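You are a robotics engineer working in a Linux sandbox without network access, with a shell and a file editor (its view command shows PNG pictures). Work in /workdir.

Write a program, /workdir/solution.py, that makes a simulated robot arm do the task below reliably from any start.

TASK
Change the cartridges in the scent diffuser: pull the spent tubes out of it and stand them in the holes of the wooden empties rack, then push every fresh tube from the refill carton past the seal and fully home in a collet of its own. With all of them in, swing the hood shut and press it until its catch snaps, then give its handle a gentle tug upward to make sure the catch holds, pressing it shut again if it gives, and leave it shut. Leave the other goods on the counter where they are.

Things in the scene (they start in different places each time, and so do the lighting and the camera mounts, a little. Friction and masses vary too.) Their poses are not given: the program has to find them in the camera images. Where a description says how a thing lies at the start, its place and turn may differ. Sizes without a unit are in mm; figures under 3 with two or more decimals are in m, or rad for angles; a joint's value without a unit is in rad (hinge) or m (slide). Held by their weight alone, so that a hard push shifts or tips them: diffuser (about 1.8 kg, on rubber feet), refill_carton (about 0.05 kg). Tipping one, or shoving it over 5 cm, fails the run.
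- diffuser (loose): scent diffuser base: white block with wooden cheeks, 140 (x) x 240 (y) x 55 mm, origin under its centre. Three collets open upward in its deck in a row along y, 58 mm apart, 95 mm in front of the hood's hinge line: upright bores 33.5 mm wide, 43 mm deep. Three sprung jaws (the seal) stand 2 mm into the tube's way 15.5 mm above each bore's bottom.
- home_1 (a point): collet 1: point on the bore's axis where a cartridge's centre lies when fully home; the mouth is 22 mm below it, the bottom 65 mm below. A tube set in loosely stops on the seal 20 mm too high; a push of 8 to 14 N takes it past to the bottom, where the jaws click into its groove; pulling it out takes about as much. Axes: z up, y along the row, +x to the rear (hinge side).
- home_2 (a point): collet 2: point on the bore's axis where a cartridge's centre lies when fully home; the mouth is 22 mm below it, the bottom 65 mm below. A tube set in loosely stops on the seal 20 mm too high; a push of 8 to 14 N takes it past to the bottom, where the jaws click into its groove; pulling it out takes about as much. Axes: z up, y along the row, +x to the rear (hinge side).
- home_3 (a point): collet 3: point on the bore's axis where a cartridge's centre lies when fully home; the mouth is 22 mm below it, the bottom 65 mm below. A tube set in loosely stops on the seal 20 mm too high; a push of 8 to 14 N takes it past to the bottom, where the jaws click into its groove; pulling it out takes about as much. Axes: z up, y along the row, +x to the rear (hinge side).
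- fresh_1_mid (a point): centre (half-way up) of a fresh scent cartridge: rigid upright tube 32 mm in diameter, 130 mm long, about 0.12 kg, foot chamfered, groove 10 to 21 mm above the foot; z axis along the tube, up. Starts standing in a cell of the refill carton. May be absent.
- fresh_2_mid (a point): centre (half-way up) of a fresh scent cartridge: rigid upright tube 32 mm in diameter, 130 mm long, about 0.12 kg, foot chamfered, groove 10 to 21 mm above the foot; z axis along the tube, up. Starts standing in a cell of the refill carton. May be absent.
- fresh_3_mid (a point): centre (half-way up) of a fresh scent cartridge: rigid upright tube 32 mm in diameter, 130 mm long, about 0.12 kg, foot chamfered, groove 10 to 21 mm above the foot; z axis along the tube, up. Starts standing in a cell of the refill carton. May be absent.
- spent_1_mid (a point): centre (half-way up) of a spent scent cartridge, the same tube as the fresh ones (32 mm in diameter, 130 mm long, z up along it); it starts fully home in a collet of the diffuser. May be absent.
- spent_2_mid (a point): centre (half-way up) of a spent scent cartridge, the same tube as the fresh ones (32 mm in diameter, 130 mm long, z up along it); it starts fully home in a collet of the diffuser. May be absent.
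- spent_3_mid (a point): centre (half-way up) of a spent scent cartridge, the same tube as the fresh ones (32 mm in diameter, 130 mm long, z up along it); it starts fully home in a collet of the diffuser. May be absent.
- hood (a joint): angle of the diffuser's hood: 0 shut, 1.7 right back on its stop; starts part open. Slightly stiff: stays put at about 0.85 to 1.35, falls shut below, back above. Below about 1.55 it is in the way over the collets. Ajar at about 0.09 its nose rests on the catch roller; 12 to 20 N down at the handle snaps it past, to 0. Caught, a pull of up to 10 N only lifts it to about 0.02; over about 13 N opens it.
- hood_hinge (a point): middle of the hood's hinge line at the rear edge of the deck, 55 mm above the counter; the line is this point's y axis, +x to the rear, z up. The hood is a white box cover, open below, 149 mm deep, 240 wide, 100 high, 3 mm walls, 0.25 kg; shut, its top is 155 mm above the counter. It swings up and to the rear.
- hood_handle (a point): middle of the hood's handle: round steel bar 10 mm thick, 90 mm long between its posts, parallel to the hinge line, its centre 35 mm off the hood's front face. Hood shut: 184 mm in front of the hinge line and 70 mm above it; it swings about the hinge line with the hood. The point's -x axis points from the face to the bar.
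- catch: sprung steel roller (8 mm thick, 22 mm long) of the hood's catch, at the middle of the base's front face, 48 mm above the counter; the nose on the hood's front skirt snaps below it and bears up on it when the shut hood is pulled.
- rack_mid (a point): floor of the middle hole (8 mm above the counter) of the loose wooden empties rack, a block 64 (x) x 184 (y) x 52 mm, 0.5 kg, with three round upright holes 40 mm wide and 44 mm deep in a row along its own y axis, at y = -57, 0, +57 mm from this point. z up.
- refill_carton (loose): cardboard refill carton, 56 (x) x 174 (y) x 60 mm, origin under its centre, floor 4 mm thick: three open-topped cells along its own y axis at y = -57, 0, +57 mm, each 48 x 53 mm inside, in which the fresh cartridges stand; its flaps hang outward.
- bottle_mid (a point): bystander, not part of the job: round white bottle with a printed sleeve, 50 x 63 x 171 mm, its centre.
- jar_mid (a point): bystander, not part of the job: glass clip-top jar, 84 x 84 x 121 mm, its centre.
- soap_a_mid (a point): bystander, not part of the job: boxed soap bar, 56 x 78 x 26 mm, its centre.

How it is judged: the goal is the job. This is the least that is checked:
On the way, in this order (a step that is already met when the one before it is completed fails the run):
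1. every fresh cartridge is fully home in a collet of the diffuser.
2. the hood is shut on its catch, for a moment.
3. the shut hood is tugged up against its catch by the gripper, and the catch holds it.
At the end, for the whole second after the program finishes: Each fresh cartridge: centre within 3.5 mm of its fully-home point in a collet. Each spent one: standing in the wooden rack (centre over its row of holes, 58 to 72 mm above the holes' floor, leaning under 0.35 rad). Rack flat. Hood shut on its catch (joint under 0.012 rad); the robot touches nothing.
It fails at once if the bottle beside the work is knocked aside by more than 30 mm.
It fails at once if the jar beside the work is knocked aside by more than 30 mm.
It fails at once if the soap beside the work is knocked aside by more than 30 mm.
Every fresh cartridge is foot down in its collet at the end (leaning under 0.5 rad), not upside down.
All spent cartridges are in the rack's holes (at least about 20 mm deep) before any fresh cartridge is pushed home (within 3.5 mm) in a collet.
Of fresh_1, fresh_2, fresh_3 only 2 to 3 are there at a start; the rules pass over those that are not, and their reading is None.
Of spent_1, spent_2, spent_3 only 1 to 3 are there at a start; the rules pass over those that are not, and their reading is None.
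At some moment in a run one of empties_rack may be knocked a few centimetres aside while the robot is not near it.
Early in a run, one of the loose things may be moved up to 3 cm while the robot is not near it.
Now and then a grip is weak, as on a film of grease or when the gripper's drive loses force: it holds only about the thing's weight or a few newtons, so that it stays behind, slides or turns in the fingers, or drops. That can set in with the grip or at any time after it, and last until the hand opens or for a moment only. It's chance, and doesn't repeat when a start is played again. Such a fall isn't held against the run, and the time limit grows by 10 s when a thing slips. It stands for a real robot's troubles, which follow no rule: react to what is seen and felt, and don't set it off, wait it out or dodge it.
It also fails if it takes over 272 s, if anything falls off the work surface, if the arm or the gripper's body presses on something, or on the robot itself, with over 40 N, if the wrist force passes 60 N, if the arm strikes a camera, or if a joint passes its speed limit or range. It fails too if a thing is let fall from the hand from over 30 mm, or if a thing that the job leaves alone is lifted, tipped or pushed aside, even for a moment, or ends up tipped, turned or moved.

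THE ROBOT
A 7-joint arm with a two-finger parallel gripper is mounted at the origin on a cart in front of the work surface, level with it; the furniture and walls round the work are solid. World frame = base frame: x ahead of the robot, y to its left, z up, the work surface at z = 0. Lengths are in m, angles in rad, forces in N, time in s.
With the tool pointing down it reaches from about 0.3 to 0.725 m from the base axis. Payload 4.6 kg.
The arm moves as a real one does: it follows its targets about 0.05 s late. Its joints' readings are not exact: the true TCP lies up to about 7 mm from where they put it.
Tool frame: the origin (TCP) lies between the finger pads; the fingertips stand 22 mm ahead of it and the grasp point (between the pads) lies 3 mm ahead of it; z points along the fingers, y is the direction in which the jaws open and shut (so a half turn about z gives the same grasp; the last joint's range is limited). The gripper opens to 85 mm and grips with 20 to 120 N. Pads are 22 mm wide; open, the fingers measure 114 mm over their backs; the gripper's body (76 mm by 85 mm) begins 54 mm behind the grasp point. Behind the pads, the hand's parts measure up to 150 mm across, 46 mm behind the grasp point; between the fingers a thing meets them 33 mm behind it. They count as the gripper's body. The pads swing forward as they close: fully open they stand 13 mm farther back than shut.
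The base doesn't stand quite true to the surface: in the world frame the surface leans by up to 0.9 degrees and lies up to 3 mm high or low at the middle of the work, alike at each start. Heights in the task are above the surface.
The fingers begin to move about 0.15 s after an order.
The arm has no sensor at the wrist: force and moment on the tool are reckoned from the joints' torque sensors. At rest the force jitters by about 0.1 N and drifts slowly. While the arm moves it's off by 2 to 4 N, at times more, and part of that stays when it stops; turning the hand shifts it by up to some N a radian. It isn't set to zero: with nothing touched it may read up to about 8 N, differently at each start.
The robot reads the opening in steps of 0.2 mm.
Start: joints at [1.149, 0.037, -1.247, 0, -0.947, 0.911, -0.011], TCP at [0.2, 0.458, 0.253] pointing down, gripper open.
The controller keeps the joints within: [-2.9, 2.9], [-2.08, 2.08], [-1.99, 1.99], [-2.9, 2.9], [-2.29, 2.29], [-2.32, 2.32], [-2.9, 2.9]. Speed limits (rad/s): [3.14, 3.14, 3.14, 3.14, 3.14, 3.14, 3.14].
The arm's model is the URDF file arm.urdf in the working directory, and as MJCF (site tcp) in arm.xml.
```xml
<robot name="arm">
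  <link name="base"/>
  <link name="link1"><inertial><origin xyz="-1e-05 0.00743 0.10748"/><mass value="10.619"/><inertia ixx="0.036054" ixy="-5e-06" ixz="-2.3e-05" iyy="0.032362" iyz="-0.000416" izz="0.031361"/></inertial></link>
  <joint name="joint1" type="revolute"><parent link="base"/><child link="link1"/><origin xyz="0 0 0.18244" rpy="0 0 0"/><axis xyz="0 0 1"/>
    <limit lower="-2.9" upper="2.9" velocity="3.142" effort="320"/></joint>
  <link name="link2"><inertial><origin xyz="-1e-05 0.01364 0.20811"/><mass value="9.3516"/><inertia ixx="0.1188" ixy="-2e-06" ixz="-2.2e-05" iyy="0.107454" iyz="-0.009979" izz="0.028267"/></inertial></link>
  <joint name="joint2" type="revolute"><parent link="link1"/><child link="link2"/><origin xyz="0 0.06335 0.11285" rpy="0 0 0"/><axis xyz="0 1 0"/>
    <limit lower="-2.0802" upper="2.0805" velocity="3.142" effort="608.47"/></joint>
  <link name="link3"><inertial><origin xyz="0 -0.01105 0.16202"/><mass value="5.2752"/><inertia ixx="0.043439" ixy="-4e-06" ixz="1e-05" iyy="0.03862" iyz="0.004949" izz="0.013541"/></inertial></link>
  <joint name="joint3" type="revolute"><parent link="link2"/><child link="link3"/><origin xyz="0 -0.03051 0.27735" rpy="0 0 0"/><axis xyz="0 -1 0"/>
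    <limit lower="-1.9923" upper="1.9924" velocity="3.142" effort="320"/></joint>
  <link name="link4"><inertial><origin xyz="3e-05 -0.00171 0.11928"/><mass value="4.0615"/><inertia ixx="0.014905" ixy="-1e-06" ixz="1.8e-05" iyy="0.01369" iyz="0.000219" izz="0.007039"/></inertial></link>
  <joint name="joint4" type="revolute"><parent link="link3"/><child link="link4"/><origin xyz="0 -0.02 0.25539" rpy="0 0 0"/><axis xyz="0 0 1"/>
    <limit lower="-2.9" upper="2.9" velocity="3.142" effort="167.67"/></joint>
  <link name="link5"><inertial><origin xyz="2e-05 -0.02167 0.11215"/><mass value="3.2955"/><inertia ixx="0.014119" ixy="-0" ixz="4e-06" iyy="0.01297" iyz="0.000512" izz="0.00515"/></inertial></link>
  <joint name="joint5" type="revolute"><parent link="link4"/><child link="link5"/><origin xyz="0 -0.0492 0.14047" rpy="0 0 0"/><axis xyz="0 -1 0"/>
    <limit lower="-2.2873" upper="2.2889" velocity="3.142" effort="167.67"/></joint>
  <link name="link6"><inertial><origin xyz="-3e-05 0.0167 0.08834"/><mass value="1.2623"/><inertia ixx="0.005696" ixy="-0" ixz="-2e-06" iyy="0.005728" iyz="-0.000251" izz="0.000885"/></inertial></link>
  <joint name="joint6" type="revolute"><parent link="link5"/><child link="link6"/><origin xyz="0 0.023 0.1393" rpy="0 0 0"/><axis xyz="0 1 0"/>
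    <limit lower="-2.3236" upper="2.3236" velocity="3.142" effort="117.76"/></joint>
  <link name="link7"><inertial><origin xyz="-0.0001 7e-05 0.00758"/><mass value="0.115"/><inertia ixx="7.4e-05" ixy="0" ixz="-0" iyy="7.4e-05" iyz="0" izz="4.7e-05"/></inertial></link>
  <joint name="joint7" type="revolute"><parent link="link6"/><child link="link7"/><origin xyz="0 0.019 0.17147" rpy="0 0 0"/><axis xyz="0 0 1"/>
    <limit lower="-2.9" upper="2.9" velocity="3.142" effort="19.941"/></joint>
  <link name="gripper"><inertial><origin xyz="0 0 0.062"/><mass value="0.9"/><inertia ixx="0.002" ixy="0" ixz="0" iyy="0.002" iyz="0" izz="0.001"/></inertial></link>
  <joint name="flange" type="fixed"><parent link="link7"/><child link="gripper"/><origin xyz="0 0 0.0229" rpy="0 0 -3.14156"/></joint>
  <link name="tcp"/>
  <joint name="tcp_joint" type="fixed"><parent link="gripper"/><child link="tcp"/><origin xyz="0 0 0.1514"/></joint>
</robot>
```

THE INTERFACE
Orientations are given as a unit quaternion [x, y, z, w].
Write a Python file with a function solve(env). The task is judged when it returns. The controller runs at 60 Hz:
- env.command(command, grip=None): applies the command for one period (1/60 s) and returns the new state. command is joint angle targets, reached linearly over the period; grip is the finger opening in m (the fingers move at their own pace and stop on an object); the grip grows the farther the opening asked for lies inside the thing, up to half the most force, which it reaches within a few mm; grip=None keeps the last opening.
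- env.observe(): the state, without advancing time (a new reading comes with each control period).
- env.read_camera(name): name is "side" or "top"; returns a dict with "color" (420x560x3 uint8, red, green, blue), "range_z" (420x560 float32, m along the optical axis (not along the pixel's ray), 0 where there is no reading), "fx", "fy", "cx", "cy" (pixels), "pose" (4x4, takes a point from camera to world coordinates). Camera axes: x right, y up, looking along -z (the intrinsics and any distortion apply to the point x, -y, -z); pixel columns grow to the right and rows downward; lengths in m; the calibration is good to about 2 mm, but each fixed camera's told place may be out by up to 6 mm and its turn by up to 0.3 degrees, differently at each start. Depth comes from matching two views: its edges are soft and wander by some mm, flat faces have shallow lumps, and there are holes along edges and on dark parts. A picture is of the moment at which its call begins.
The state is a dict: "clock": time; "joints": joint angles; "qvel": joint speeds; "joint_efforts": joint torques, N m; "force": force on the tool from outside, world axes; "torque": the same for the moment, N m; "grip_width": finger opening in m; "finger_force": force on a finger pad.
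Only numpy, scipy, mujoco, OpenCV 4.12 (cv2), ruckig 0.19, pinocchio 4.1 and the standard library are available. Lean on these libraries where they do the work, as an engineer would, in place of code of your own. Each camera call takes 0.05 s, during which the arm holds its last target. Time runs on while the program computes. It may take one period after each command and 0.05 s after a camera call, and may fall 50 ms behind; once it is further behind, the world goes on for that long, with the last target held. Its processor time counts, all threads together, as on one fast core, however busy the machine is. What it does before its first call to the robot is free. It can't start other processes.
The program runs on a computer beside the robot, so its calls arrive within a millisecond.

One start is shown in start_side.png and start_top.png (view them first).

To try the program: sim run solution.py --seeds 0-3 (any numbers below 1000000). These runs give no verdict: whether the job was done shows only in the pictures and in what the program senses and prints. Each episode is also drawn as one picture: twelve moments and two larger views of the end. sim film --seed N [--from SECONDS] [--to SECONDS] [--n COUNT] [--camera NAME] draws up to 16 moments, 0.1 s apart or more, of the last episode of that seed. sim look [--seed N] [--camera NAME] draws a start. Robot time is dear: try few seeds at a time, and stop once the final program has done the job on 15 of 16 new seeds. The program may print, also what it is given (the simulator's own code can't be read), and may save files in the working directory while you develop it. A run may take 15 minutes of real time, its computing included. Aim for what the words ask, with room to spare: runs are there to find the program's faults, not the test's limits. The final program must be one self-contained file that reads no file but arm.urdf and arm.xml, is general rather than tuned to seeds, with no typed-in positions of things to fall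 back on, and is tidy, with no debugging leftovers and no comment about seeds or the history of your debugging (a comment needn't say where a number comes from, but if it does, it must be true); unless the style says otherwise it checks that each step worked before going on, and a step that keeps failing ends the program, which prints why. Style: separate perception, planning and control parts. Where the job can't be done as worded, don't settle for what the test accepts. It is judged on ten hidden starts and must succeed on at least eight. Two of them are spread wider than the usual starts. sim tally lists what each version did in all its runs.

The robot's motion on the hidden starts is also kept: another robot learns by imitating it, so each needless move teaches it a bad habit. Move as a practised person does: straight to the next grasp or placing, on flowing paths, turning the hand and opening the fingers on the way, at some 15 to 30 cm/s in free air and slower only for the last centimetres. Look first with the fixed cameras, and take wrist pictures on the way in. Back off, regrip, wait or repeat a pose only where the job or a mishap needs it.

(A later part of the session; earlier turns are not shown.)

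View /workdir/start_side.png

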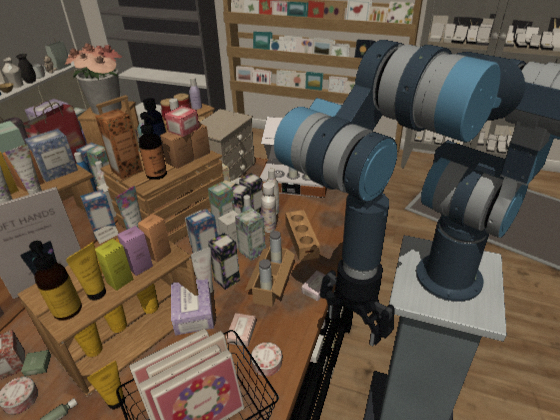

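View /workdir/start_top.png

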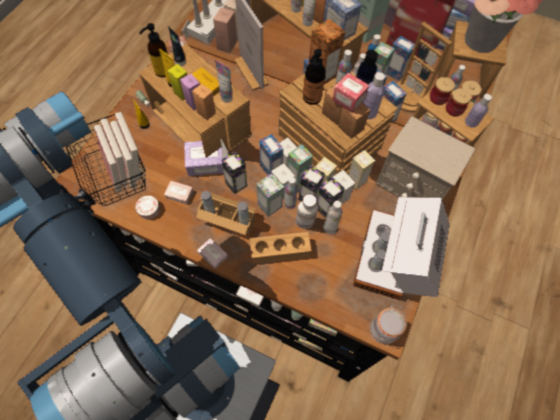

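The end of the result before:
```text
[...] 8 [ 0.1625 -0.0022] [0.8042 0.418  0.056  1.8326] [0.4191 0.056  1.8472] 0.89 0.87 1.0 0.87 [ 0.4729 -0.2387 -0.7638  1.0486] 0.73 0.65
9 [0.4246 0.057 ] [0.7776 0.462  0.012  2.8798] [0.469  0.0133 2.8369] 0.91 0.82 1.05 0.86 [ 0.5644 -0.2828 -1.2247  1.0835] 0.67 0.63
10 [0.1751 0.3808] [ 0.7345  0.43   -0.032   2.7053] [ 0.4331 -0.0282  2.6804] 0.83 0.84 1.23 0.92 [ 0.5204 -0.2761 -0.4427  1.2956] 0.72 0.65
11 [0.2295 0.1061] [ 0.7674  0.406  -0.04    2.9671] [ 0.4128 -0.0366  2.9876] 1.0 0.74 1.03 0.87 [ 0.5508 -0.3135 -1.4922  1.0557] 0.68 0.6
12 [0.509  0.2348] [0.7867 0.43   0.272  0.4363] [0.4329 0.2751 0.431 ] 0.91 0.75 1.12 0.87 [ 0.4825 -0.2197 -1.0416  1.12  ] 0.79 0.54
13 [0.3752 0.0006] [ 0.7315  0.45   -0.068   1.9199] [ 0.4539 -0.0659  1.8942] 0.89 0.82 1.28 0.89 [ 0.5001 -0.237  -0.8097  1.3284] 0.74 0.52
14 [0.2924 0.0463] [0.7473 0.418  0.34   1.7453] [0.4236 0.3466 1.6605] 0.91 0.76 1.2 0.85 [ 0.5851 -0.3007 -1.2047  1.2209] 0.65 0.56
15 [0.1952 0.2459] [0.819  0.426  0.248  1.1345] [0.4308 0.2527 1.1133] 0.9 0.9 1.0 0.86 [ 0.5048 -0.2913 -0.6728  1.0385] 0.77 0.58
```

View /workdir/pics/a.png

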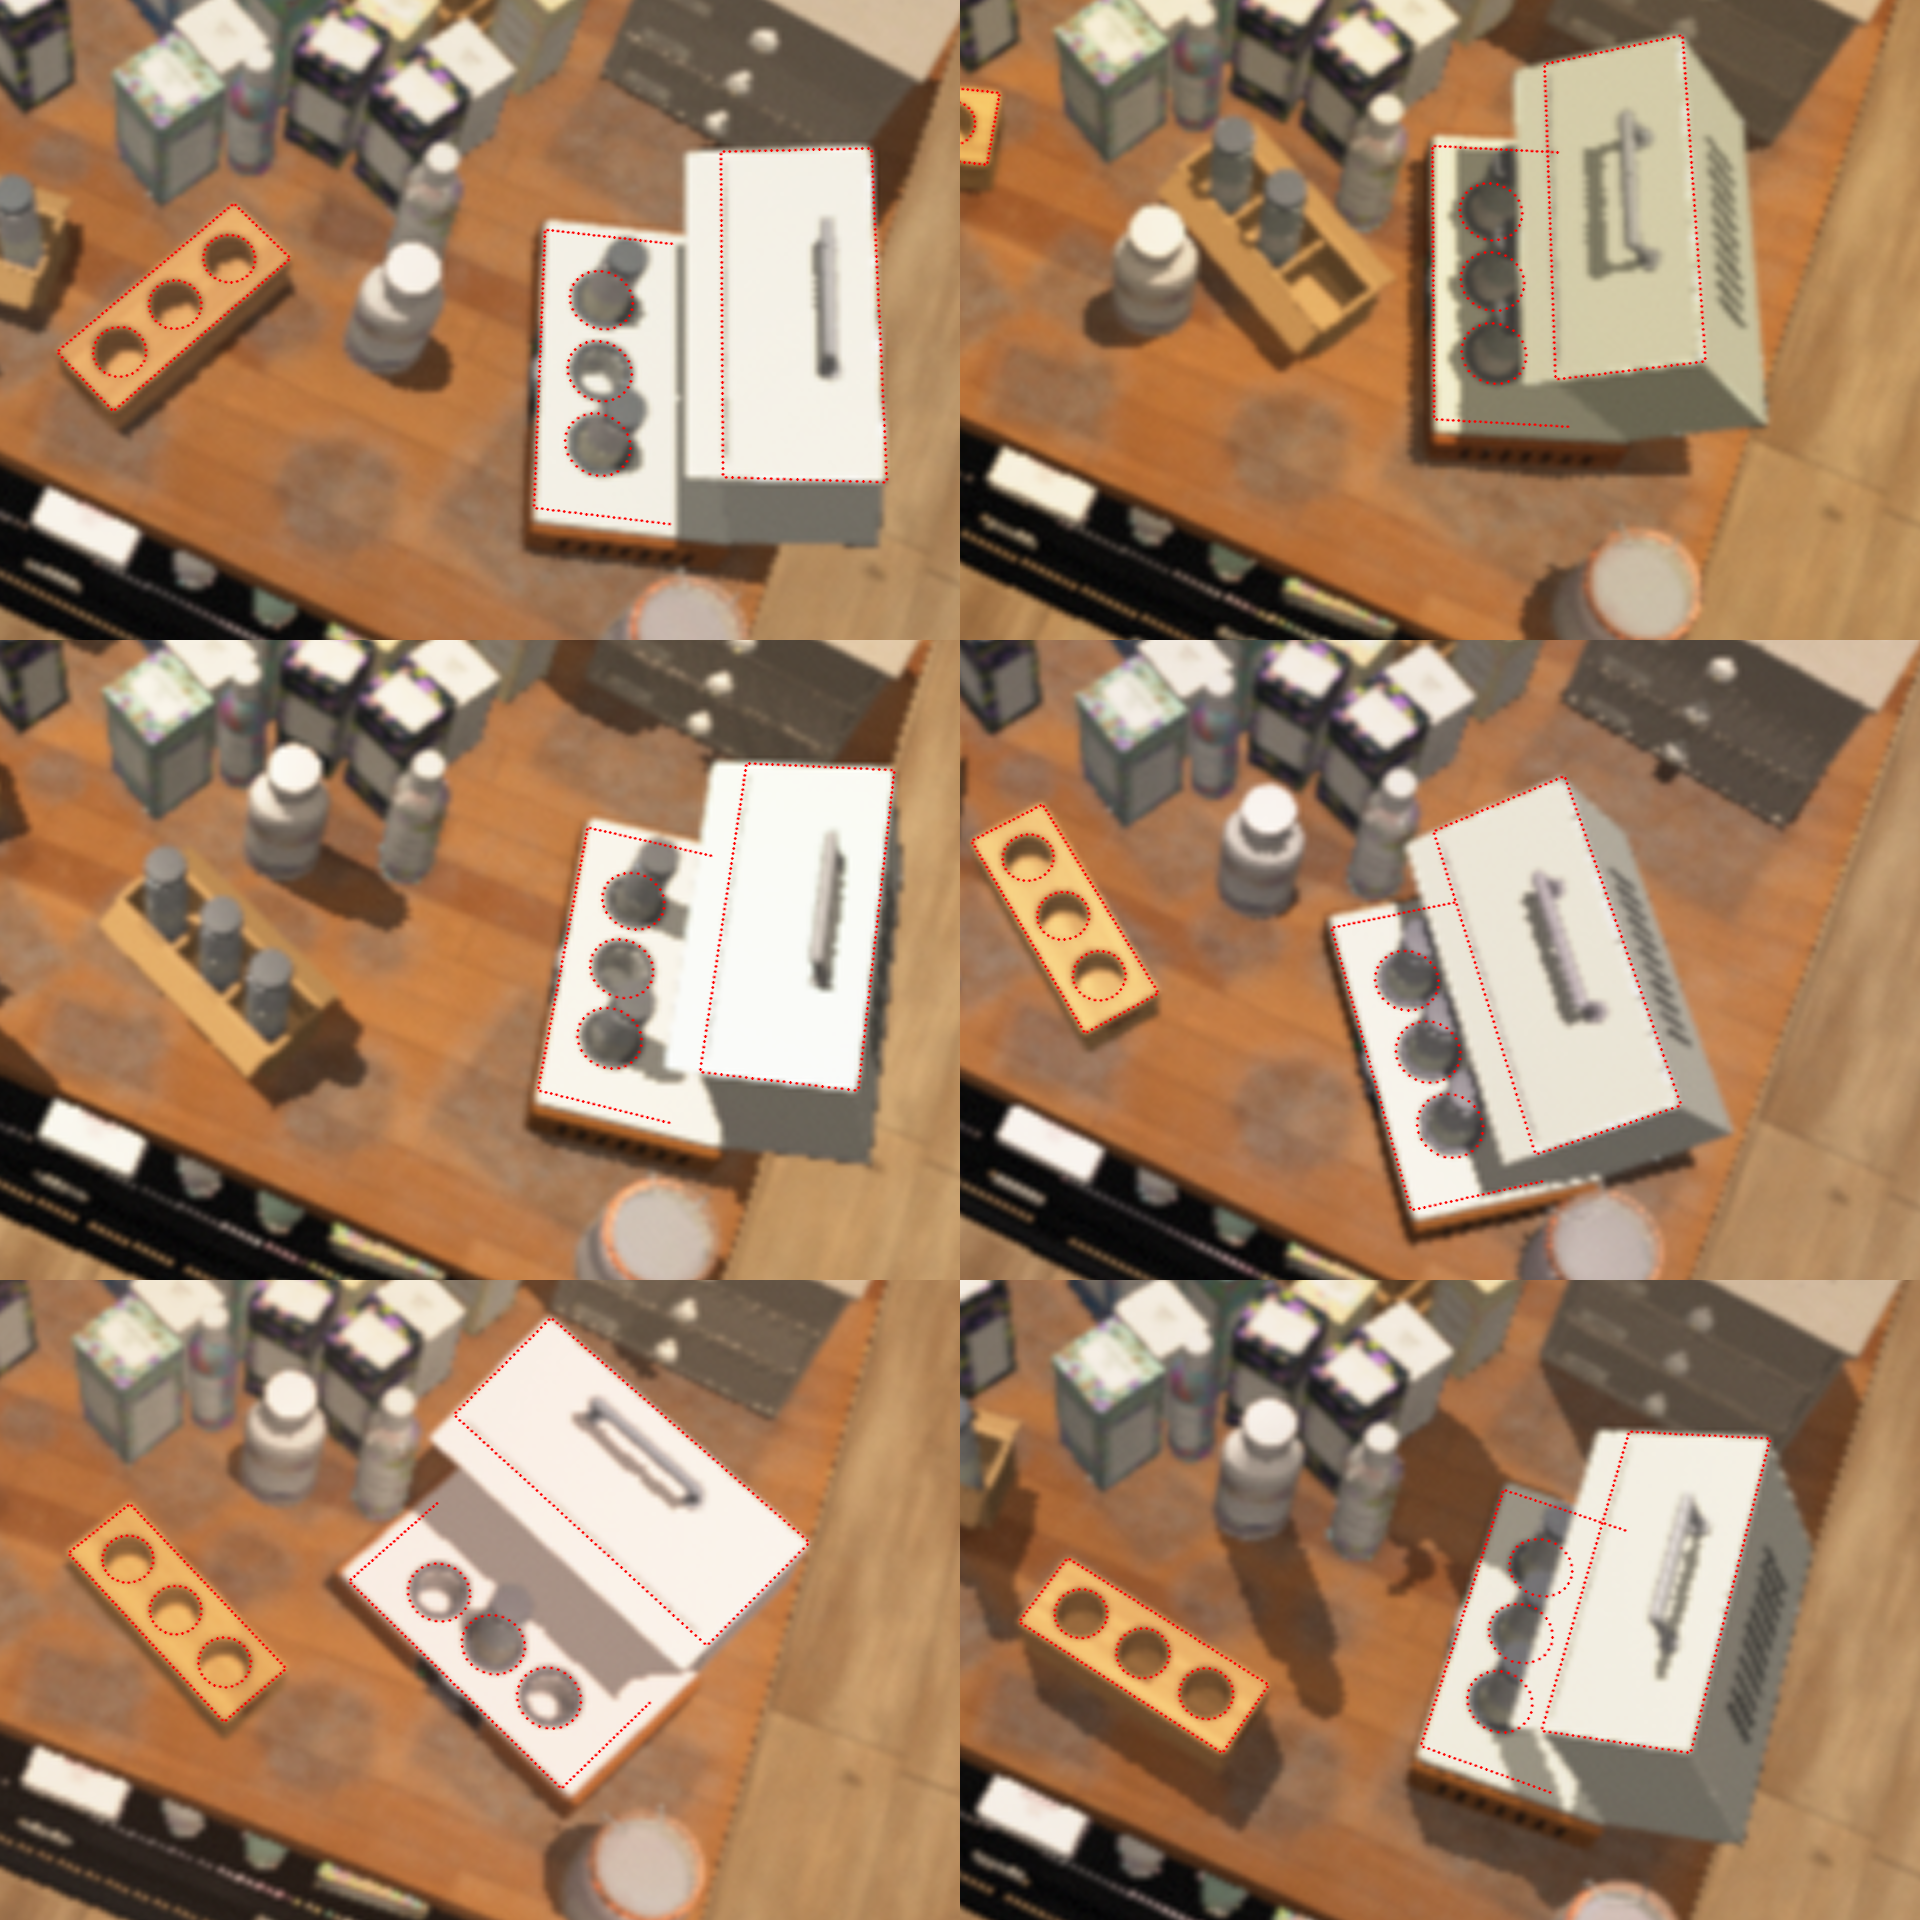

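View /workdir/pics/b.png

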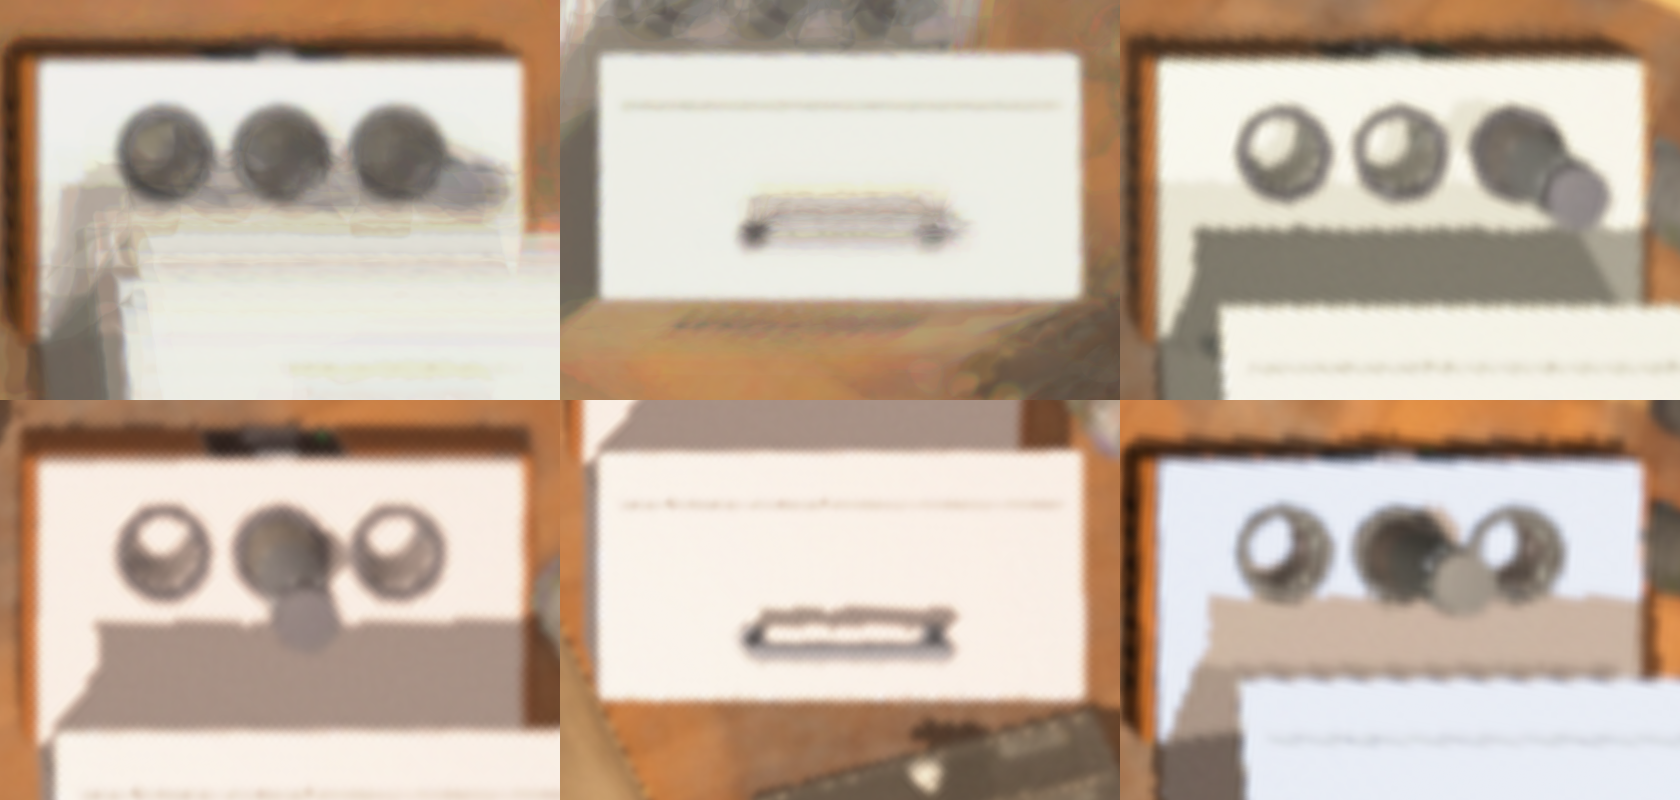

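```bash
cd /workdir; cat > rec.py <<'E'
import numpy as np, pickle, hashlib
class Rec:
    def __init__(s,env): s.env=env; s.log=[]; s.pics=[]; s.id=None; s.notes=[]
    def command(s,q,grip=None):
        st=s.env.command(q,grip); s.log.append((np.array(q),grip,st)); return st
    def observe(s): return s.env.observe()
    def read_camera(s,n):
        st=s.env.observe(); c=s.env.read_camera(n); s.pics.append((n,st,c))
        if s.id is None: s.id=hashlib.md5(c['pose'].tobytes()).hexdigest()[:6]
        return c
    def save(s):
        pickle.dump(dict(log=s.log,pics=s.pics,notes=s.notes),open(f'/workdir/data/r_{s.id}.pkl','wb')); print('HASH',s.id)
E
cat > e1.py <<'E'
import sys; sys.path.insert(0,'/workdir')
import numpy as np, mujoco
from p0 import *
from rec import Rec
M=mujoco.MjModel.from_xml_path('/workdir/arm.xml');D=mujoco.MjData(M)
def fk(q):
    D.qpos[:]=q;mujoco.mj_kinematics(M,D);return D.site_xpos[0].copy(),D.site_xmat[0].reshape(3,3).copy()
def ik(q,p,R):
    q=q.copy()
    for i in range(3):
        p0,R0=fk(q);mujoco.mj_comPos(M,D);J=np.zeros((6,7));mujoco.mj_jacSite(M,D,J[:3],J[3:],0)
        e=np.r_[p-p0,Rot.from_matrix(R@R0.T).as_rotvec()]
        q+=J.T@np.linalg.solve(J@J.T+1e-6*np.eye(6),e)
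    return q
def tool(yaw,tilt=0):
    return rz(yaw)@Rot.from_rotvec([0,-tilt,0]).as_matrix()@np.array([[0,1,0],[1,0,0],[0,0,-1.]])
def solve(env):
    env=Rec(env)
    try: run(env)
    finally: env.save()
def run(env):
    cs=[env.read_camera('top') for _ in range(2)];env.read_camera('side')
    T,a=plane(cs);v=View(cs[0],T);Ti=np.linalg.inv(T)
    G=grid(.052);uv=v.proj(G);H=v.samp(v.H,uv);C=v.samp(v.color,uv)
    sat=1-C.min(-1)/np.maximum(C.max(-1),1);on=np.exp(-((H-.05)/.016)**2)
    r=match(on*(sat>.25),G,rack_t,.12,np.arange(0,np.pi,np.pi/36))
    pr,qr=edgefit(v,lambda p:place(RACK,p),r[0,1:])
    dd=match(on*(sat<.25),G,deck_t,.17,np.arange(-np.pi,np.pi,np.pi/36));th,sc=hood_angle(v,dd[0,1:])
    pd,qd=edgefit(v,lambda p:place(np.vstack([DECK,hood(HOOD,p[3])]),p),[*dd[0,1:],th])
    print(pr,pd);env.notes=[T,pr,pd]
    S={'q':env.observe()['joints'].copy(),'g':.085}
    p,R=fk(S['q']);S['p']=T[:3,:3]@p+T[:3,3];S['R']=T[:3,:3]@R;print(R.round(2))
    def step(p,R):
        S['p']=p;S['R']=R;S['q']=ik(S['q'],Ti[:3,:3]@p+Ti[:3,3],Ti[:3,:3]@R);return env.command(S['q'],S['g'])
    def mv(p,R=None,t=1.,lim=25):
        p0,R0=S['p'],S['R'];R=R0 if R is None else R;rv=Rot.from_matrix(R@R0.T).as_rotvec();n=int(t*60);f0=env.observe()['force']
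        for i in range(1,n+1):
            u=i/n;u=u**3*(10-15*u+6*u*u);st=step(p0+u*(p-p0),Rot.from_rotvec(u*rv).as_matrix()@R0)
            if np.linalg.norm(st['force']-f0)>lim: print('limit',st['clock'],st['force']-f0);return
    def wait(t): mv(S['p'],t=t,lim=99)
    def mark(n): st=env.observe();print(n,round(st['clock'],2),st['force'].round(1),st['grip_width'],st['finger_force'],S['q'].round(2))
    def pics(): env.read_camera('top');env.read_camera('side')
    W=lambda l:rz(pd[2])@np.array(l)+[*pd[:2],0]
    hp=lambda th:W(hood(np.array([[[-.184,0,.07]]]),th)[0,0])
    up=np.array([0,0,1.]);R=tool(pd[2])
    if R[:,1]@S['R'][:,1]<0 : pass
    cands=[R,R@rz(np.pi)]
    q7=[]
    for c in cands:
        yaw=np.arctan2(c[1,1],c[0,1]);y0=np.arctan2(S['R'][1,1],S['R'][0,1]);q7.append(abs((yaw-y0+np.pi)%(2*np.pi)-np.pi))
    R=cands[int(np.argmin(q7))]
    S['g']=.045
    mv(np.array([.42,.1,.33]),Rot.from_rotvec(.5*Rot.from_matrix(R@S['R'].T).as_rotvec()).as_matrix()@S['R'],2.)
    mv(hp(pd[3])+.07*up,R,2.2);mark('above');wait(.2);pics()
    mv(hp(pd[3])+.008*up,R,1.);wait(.2);mark('at');pics();S['g']=0.;wait(1.);mark('grip');pics()
    for i in range(91):
        u=i/90;u=u*u*(3-2*u);step(hp(pd[3]+u*(1.64-pd[3]))+.008*up,R)
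    wait(.3);mark('open');S['g']=.06;wait(.6);mv(S['p']+.04*up,t=.6);pics()
    ys=[y for y in(-.058,0,.058)];h=[v.samp(v.H,v.proj(W([-.025,y,.13])[None,None]))[0,0] for y in ys];print(h)
    y=ys[int(np.argmax(h))];c=W([-.025,y,.128])
    mv(c+.16*up,R,1.2);mv(c+.05*up,R,1.);wait(.2);pics();mv(c,R,1.);wait(.2);mark('attube');pics()
    S['g']=.02;f0=env.observe()['force'];ax=R[:,1]
    for i in range(80):
        f=(env.observe()['force']-f0)@ax;step(S['p']+ax*np.clip(f*.003,-.02,.02)/60,R)
    mark('grip');print('shift',(S['p']-c)*1e3);pics();c=S['p'].copy()
    mv(c+.06*up,R,2.5,30);wait(.2);mark('pulled');pics()
    mv(c+.21*up,R,1.);wait(.2);pics()
    mv(np.array([*pr[:2],.34]),R,2.);wait(.2);pics();mv(np.array([*pr[:2],.19]),R,1.2);wait(.2);mark('rack');pics()
    mv(np.array([*pr[:2],.34]),R,1.2);mv(c+.21*up,R,2.);mv(c+.055*up,R,1.2);wait(.2)
    mv(c-.004*up,R,4.,24);wait(.3);mark('pushed');pics()
E
cat > run.sh <<'E'
#!/bin/bash
# usage: run.sh prog seeds tag
sim run $1 --seeds $2 > log_$3.txt 2>&1
awk -v t=$3 '/^seed/{s=$2;gsub(":","",s)} /HASH/{print "mv data/r_"$NF".pkl data/"t"_"s".pkl"}' log_$3.txt | sh
cat log_$3.txt
E
chmod +x run.sh; time ./run.sh e1.py 0-1 e1
```

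```text
seed 0: stopped at 8.27 s: the force at the wrist passed 60 N (8.27 s, 0.17 s of it while the program computed)
  peaks (forces smoothed over 0.04 s; joint_speed as a share of its limit): {'wrist_N': 66.96, 'joint_speed': 1.07}
  printed:
    [0.46536594 0.0038365  1.19258065] [ 0.56285266 -0.3314383  -1.24439592  1.28374036]
    [[ 0.4   0.92 -0.  ]
     [ 0.92 -0.4  -0.  ]
     [-0.   -0.   -1.  ]]
    above 4.52 [ 5.3 -0.2 -3.3] 0.045059 0.0 [-0.62  0.99 -0.1   0.   -0.29  1.77 -0.95]
    at 6.02 [ 5.   1.  -4.2] 0.045059 0.0 [-0.62  0.84 -0.38  0.   -0.45  1.46 -0.95]
    grip 7.12 [ 4.8  0.9 -0.9] 0.007692999999999999 58.526700139045715 [-0.62  0.84 -0.38  0.   -0.45  1.46 -0.95]
    HASH de34a4
seed 1: stopped at 10.12 s: joint 3 passed its speed limit (10.12 s, 0.19 s of it while the program computed)
  peaks (forces smoothed over 0.04 s; joint_speed as a share of its limit): {'wrist_N': 15.94, 'joint_speed': 1.11}
  printed:
    [0.48960646 0.24181675 0.31046969] [ 0.56921263 -0.27405731 -1.19568838  1.02927766]
    [[ 0.4   0.92 -0.  ]
     [ 0.92 -0.4  -0.  ]
     [-0.   -0.   -1.  ]]
    above 4.54 [-2.5 -3.9 -2. ] 0.045059 0.0 [-0.5   0.61 -0.55  0.01 -0.62  1.36 -0.87]
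    at 6.04 [-2.8 -3.4 -0.6] 0.045059 0.0 [-0.5   0.56 -0.72  0.01 -0.66  1.2  -0.87]
    grip 7.14 [-2.6 -1.7  2.3] 0.008007 58.43905806541443 [-0.5   0.56 -0.72  0.01 -0.66  1.2  -0.87]
    open 9.06 [-3.5 -6.1 10.6] 0.008007 63.15746784210205 [-0.6   1.04 -0.18  0.01 -0.32  1.6  -0.97]
    HASH d9a1a4
seed 0 drawn, picture: /workdir/pics/film_18_0.png
seed 1 drawn, picture: /workdir/pics/film_18_1.png
2 run

real	0m49.557s
user	0m0.080s
sys	0m0.035s
```

```bash
cd /workdir; cat > pl.py <<'E'
import numpy as np,cv2,pickle,mujoco
M=mujoco.MjModel.from_xml_path('/workdir/arm.xml');D=mujoco.MjData(M)
def fk(q):
    D.qpos[:]=q;mujoco.mj_kinematics(M,D);return D.site_xpos[0].copy(),D.site_xmat[0].reshape(3,3).copy()
def L(n):
    r=pickle.load(open(f'/workdir/data/{n}.pkl','rb'));l=r['log']
    for k in l[0][2]: r[k]=np.array([x[2][k] for x in l])
    r['qc']=np.array([x[0] for x in l]);r['pc']=np.array([fk(q)[0] for q in r['qc']]);r['p']=np.array([fk(q)[0] for q in r['joints']]);return r
def plot(t,rows,fn,t0=None,t1=None,W=1700,H=230):
    k=(t>=(t0 or t[0]))&(t<=(t1 or t[-1]));t=t[k];out=[]
    for name,y in rows:
        y=np.array(y)[k].reshape(len(t),-1);im=np.full((H,W,3),255,np.uint8);lo,hi=y.min(),y.max()+1e-9
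        X=lambda t_:60+(t_-t[0])/(t[-1]-t[0])*(W-70);Y=lambda v:H-18-(v-lo)/(hi-lo)*(H-30)
        def tk(a,b,n):
            s=10**np.floor(np.log10((b-a)/n));s*=next(m for m in(1,2,5,10) if (b-a)/(s*m)<=n);return np.arange(np.ceil(a/s)*s,b,s)
        for v in tk(lo,hi,8): cv2.line(im,(60,int(Y(v))),(W,int(Y(v))),(225,)*3);cv2.putText(im,f'{v:.4g}',(2,int(Y(v))+4),0,.4,(0,0,0))
        for v in tk(t[0],t[-1],30): cv2.line(im,(int(X(v)),0),(int(X(v)),H-18),(225,)*3);cv2.putText(im,f'{v:.4g}',(int(X(v))-8,H-4),0,.4,(0,0,0))
        for i in range(y.shape[1]): cv2.polylines(im,[np.c_[X(t),Y(y[:,i])].astype(np.int32)],False,[(0,0,220),(0,160,0),(220,0,0),(0,160,200),(200,0,200),(160,160,0),(0,0,0)][i],1,cv2.LINE_AA)
        cv2.putText(im,name,(70,14),0,.5,(0,0,0));out.append(im)
    cv2.imwrite(fn,np.vstack(out))
E
cat > v.py <<'E'
from pl import *
r=L('e1_1')
plot(r['clock'],[('F',r['force']),('T',r['torque']),('qd',r['qvel'].clip(-1,1)),('err',1e3*(r['p']-r['pc']).clip(-.005,.005)),('w',np.c_[r['grip_width']*1e3,r['finger_force']])],'pics/a.png',None,9.8)
ims=[cv2.resize(c['color'][...,::-1][(slice(130,350),slice(260,500)) if n=='top' else (slice(30,250),slice(170,410))],None,fx=2,fy=2,interpolation=cv2.INTER_CUBIC) for k in('e1_0','e1_1') for n,s,c in L(k)['pics'][5:9]]
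cv2.imwrite('pics/b.png',np.vstack([np.hstack(ims[:4]),np.hstack(ims[4:])]))
E
python v.py
```

View /workdir/pics/a.png

View /workdir/pics/b.png

View /workdir/pics/film_18_1.png

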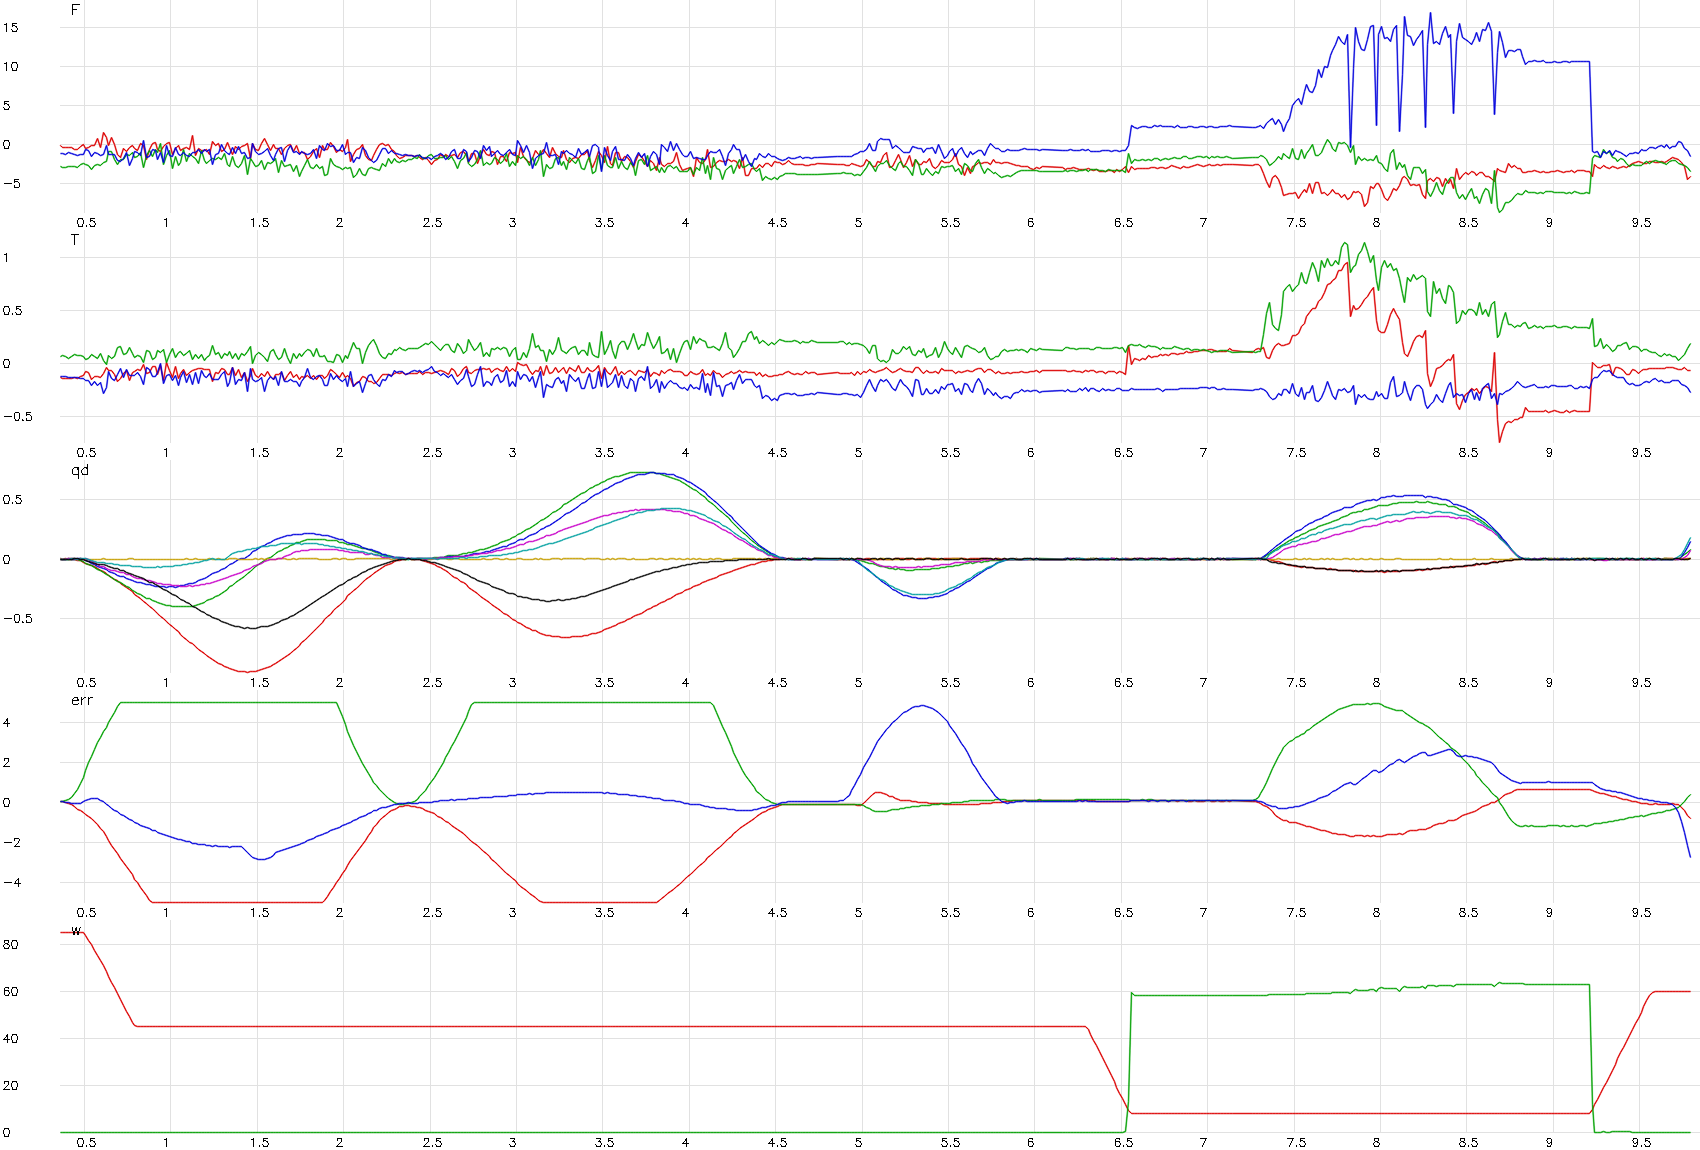

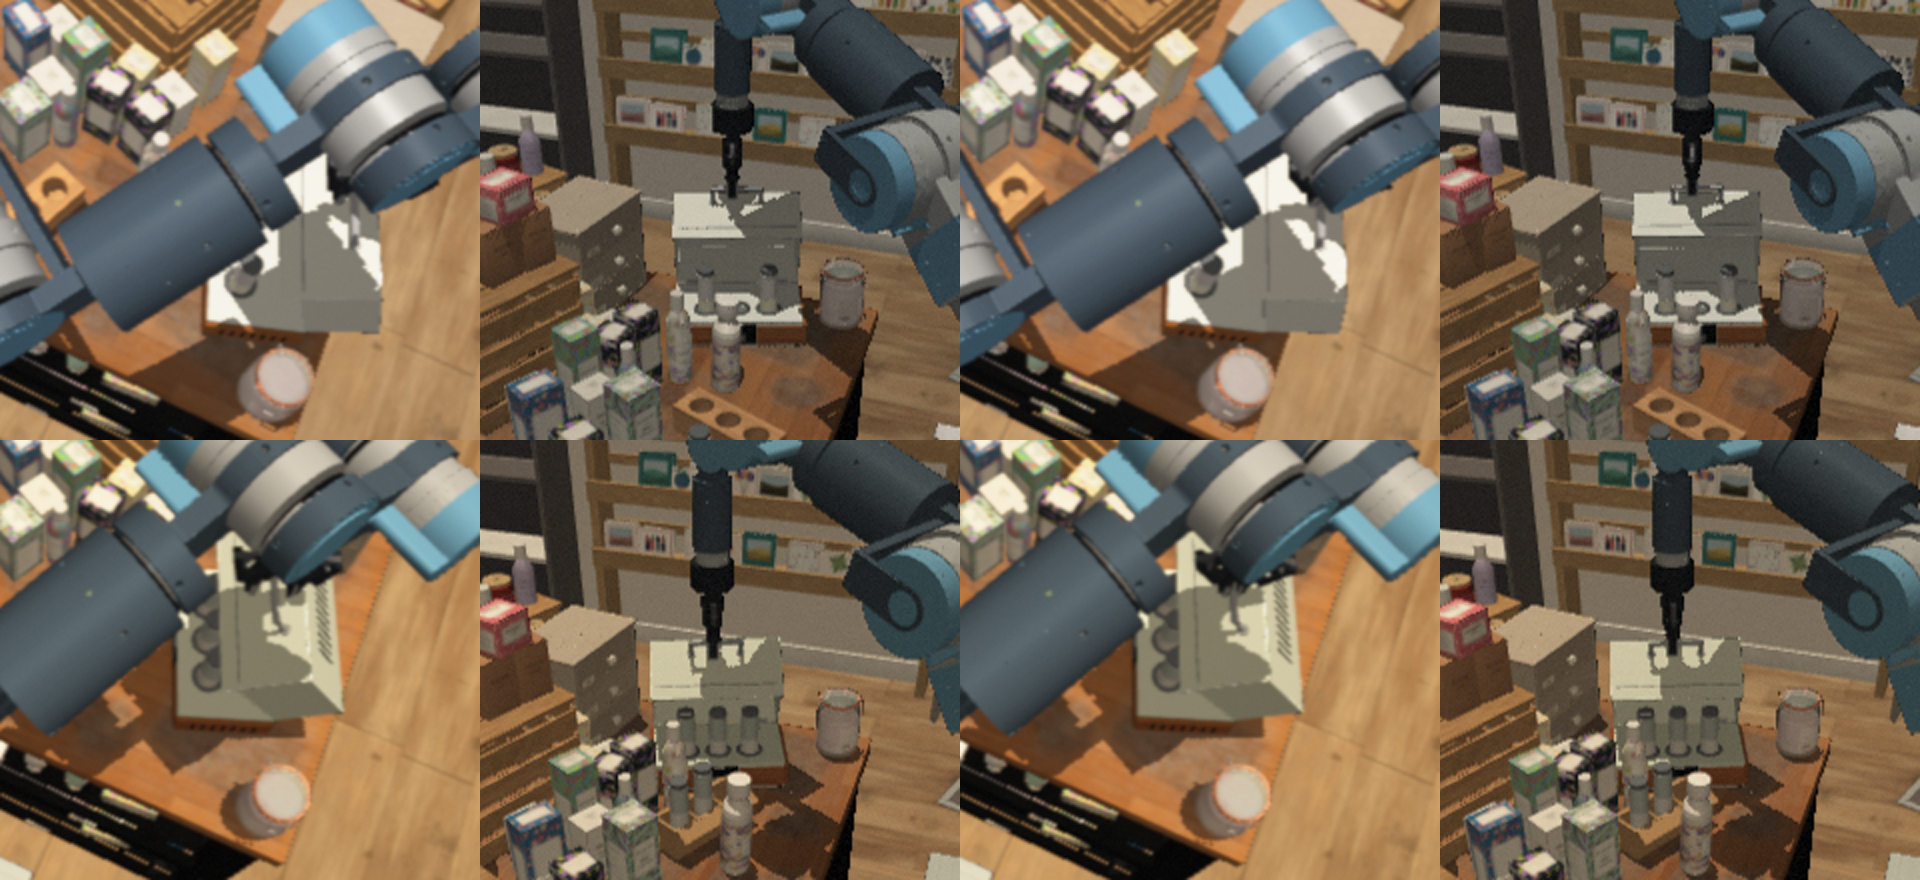

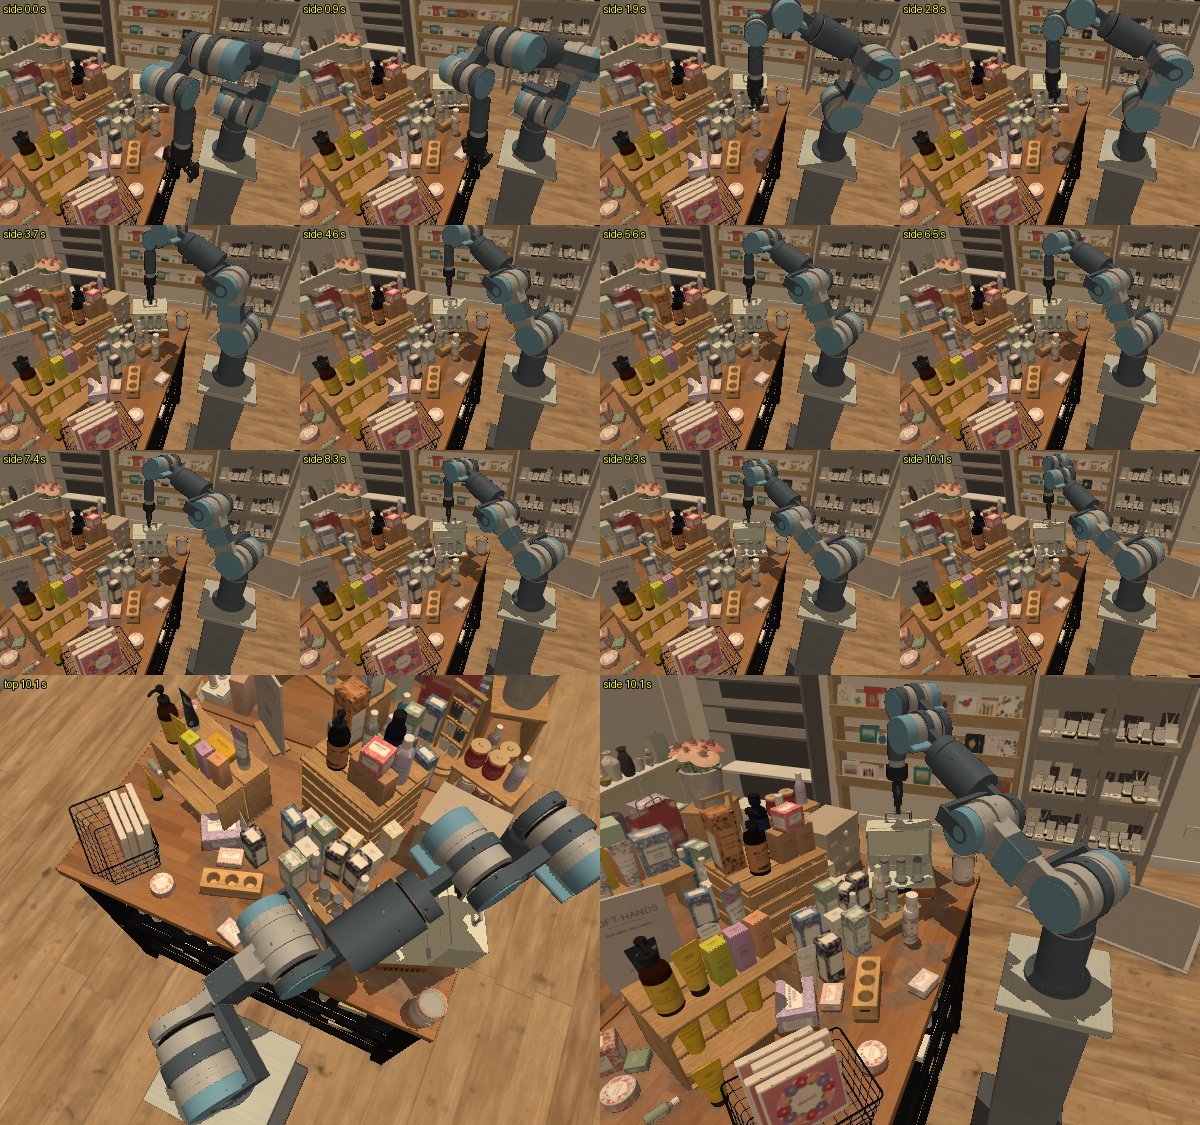

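```bash
cd /workdir; python - <<'E'
s=open('e1.py').read()
a=s.index("    S['g']=.045")
s=s[:a]+'''    S['g']=.036
    tl=lambda t:Rot.from_rotvec(-t*rz(pd[2])[:,1]).as_matrix()@R
    Rh=tl(.42);grp=lambda th,Rh:hp(th)-.008*Rh[:,2]
    mv(np.array([.42,.1,.3]),Rot.from_rotvec(.5*Rot.from_matrix(Rh@S['R'].T).as_rotvec()).as_matrix()@S['R'],2.);wait(.15);pics()
    mv(grp(pd[3],Rh)-.05*Rh[:,2],Rh,2.2);mark('above');wait(.2);pics()
    mv(grp(pd[3],Rh),Rh,1.);wait(.2);mark('at');f0=env.observe()['force'];S['g']=0.0085;wait(.7);mark('grip');pics()
    off=np.zeros(3)
    def swing(a,b,t,Ra,Rb):
        n=int(t*60);rv=Rot.from_matrix(Rb@Ra.T).as_rotvec()
        for i in range(n+1):
            u=i/n;u=u*u*(3-2*u);th=a+u*(b-a);rad=hp(th)-W([.07,0,.055]);rad/=np.linalg.norm(rad)
            f=env.observe()['force']-f0;off[:]+=rad*np.clip((f@rad)*.003,-.03,.03)/60
            Rr=Rot.from_rotvec(u*rv).as_matrix()@Ra;step(grp(th,Rr)+off,Rr)
            if np.linalg.norm(f)>25: print('swing limit');return
    swing(pd[3],1.62,1.4,Rh,Rh)
    wait(.3);mark('open');print(off);S['g']=.036;wait(.5);mv(S['p']-.04*Rh[:,2],t=.6);S['g']=.06;pics()
    ys=[y for y in(-.058,0,.058)];h=[v.samp(v.H,v.proj(W([-.025,y,.13])[None,None]))[0,0] for y in ys];print(h)
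    y=ys[int(np.argmax(h))];c=W([-.025,y,.128])
    mv(c+.14*up,R,1.2);mv(c+.05*up,R,1.);wait(.2);pics();mv(c,R,1.);wait(.2);mark('attube');pics()
    S['g']=.02;f0=env.observe()['force'];ax=R[:,1]
    for i in range(80):
        f=(env.observe()['force']-f0)@ax;step(S['p']+ax*np.clip(f*.002,-.03,.03)/60,R)
    mark('grip');print('shift',(S['p']-c)*1e3);pics();c=S['p'].copy()
    mv(c+.055*up,R,2.5,30);wait(.2);mark('pulled');pics()
    mv(c+.17*up,R,1.);wait(.2);pics()
    mv(np.array([*pr[:2],.3]),R,2.);wait(.2);pics();mv(np.array([*pr[:2],.19]),R,1.2);wait(.2);mark('rack');pics()
    mv(np.array([*pr[:2],.3]),R,1.2);mv(c+.17*up,R,2.);mv(c+.055*up,R,1.2);wait(.2)
    def down(z,lim,k=.001):
        f0=env.observe()['force']
        while S['p'][2]>z:
            f=env.observe()['force']-f0
            if f[2]>lim: break
            step(S['p']+np.array([k*f[0],k*f[1],-.015])/60,R)
        return f
    for dx,dy in[(2,0),(4,0),(6,0),(-2,0),(-4,0),(-6,0),(0,3),(0,-3),(0,5),(0,-5),(0,10)]:
        mv(c+.05*up+1e-3*(dx*R[:,1]+dy*R[:,0]),R,.4);wait(.15);f=down(c[2]+.03,8)
        print(dx,dy,round(env.observe()['clock'],2),((S['p']-c)@R*1e3).round(1),(f@R).round(1));mv(np.r_[S['p'][:2],c[2]+.05],R,.4)
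    mv(c+.05*up,R,.4);wait(.2);down(c[2]-.006,24);wait(.3);mark('pushed');print(((S['p']-c)@R*1e3).round(1));pics()
    S['g']=.06;wait(.5);mv(c+.14*up,R,1.2);S['g']=.036;mv(grp(1.7,Rh)-.05*Rh[:,2],Rh,1.2);wait(.2);pics();mv(grp(1.7,Rh)+off,Rh,1.);wait(.2)
    f0=env.observe()['force'];S['g']=.0085;wait(.7);mark('grip');swing(1.7,.2,3.5,Rh,Rh);mark('ajar');pics()
    def tang(d,lim,v):
        n=W([-.07,0,.184])-W([0,0,0]);n=n/np.linalg.norm(n);n=W([.07,0,.184])-W([0,0,0]);n/=np.linalg.norm(n);rad=np.cross(n,rz(pd[2])[:,1])
        for i in range(int(d/abs(v)*60)):
            f=env.observe()['force']-f0
            if -np.sign(v)*f@n>lim: break
            step(S['p']+(n*v+rad*(f@rad)*.002)/60,Rh)
    tang(.06,24,-.015);wait(.3);mark('shut');pics();tang(.01,8,.005);wait(.3);mark('tug');tang(.01,3,-.005);S['g']=.03;wait(.5);mv(S['p']-.05*Rh[:,2],t=.8);pics()
'''
open('e2.py','w').write(s)
E
time ./run.sh e2.py 1 e2
```

```text
seed 1: ran (67.01 s, 0.16 s of it while the program computed)
  peaks (forces smoothed over 0.04 s; joint_speed as a share of its limit): {'wrist_N': 30.44, 'joint_speed': 0.28}
  printed:
    [0.48960646 0.24181675 0.31046969] [ 0.56921263 -0.27405731 -1.19568838  1.02927766]
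    [[ 0.4   0.92 -0.  ]
     [ 0.92 -0.4  -0.  ]
     [-0.   -0.   -1.  ]]
    above 4.76 [-3.1 -1.1  0.1] 0.035953 0.0 [-0.24  0.15 -1.16 -0.33 -0.8   0.77 -0.66]
    at 6.26 [-3.9 -1.6  0.3] 0.035953 0.0 [-0.28  0.19 -1.22 -0.33 -0.77  0.7  -0.66]
    grip 6.96 [-3.5 -0.6  2.9] 0.008949 23.913345336914062 [-0.28  0.19 -1.22 -0.33 -0.77  0.7  -0.66]
    open 8.78 [-4.2 -1.   0.9] 0.008949 25.017504394054413 [-0.43  0.45 -0.96 -0.28 -0.63  0.79 -0.81]
    [ 0.00016917 -0.00042964  0.0039182 ]
    [np.float32(0.14826952), np.float32(0.15799989), np.float32(0.13936356)]
    attube 13.68 [-1.9 -2.6  0.3] 0.059974 0.0 [-0.44  0.43 -1.13  0.01 -0.76  0.83 -0.81]
    grip 15.11 [-2.9 -3.  11.2] 0.030928999999999998 57.74039089679718 [-0.44  0.43 -1.12  0.01 -0.76  0.83 -0.81]
    shift [ 0.98172419 -2.49325982  0.        ]
    pulled 17.91 [-2.3 -2.6 -2.1] 0.030928999999999998 58.98166000843048 [-0.44  0.41 -1.03  0.01 -0.78  0.92 -0.81]
    rack 23.01 [-1.3 -2.9 -1. ] 0.030928999999999998 58.94261598587036 [ 0.44  0.18 -1.25  0.   -0.9   0.8   0.07]
    2 0 29.04 [ -0.4   1.6 -38.2] [  2.  -5. -10.]
    4 0 30.69 [  0.5   3.3 -39.5] [ 0.9 -5.7 -8.4]
    6 0 32.16 [  0.2   5.7 -42.2] [ 0.3 -1.9 -8.5]
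    -2 0 33.88 [  0.1  -2.  -38.5] [ -0.2   1.7 -10.7]
    -4 0 35.48 [ -0.2  -3.9 -40.2] [-1.1  3.5 -9.1]
    -6 0 36.91 [  0.1  -5.7 -42.7] [ -0.8   1.4 -10.7]
    0 3 38.61 [  3.1   0.7 -38.7] [ -2.8  -0.2 -10. ]
    0 -3 40.08 [ -2.9  -0.1 -42.2] [ 0.5 -0.4 -9.6]
    0 5 41.74 [  4.    0.  -39.2] [-4.1  3.6 -8.2]
    0 -5 43.19 [ -5.3   0.2 -42.5] [  1.1  -1.5 -11.7]
    0 10 44.62 [ 10.1  -0.  -42.7] [-0.1  0.1 -8.1]
    pushed 49.34 [-6.2 -0.6 30.2] 0.030771999999999997 62.23022818565369 [-0.44  0.44 -1.11  0.01 -0.75  0.83 -0.81]
    [1.4 2.  1.3]
    grip 54.54 [ -5.  -12.4  16.6] 0.008949 23.008852154016495 [-0.45  0.49 -0.93 -0.28 -0.61  0.8  -0.82]
    ajar 58.06 [-2.6 -2.1  0.7] 0.008949 20.142754018306732 [-0.05 -0.01 -1.57 -0.38 -0.87  0.54 -0.39]
    shut 61.04 [-14.4  -6.5  24.4] 0.008949 22.600394189357758 [-0.01 -0.01 -1.65 -0.39 -0.87  0.49 -0.33]
    tug 63.24 [-5.8 -0.3 -7.1] 0.008949 20.248913168907166 [-0.02 -0.01 -1.63 -0.39 -0.87  0.5  -0.34]
    HASH d9a1a4
seed 1 drawn, picture: /workdir/pics/film_19_1.png
1 run

real	4m44.993s
user	0m0.069s
sys	0m0.048s
```

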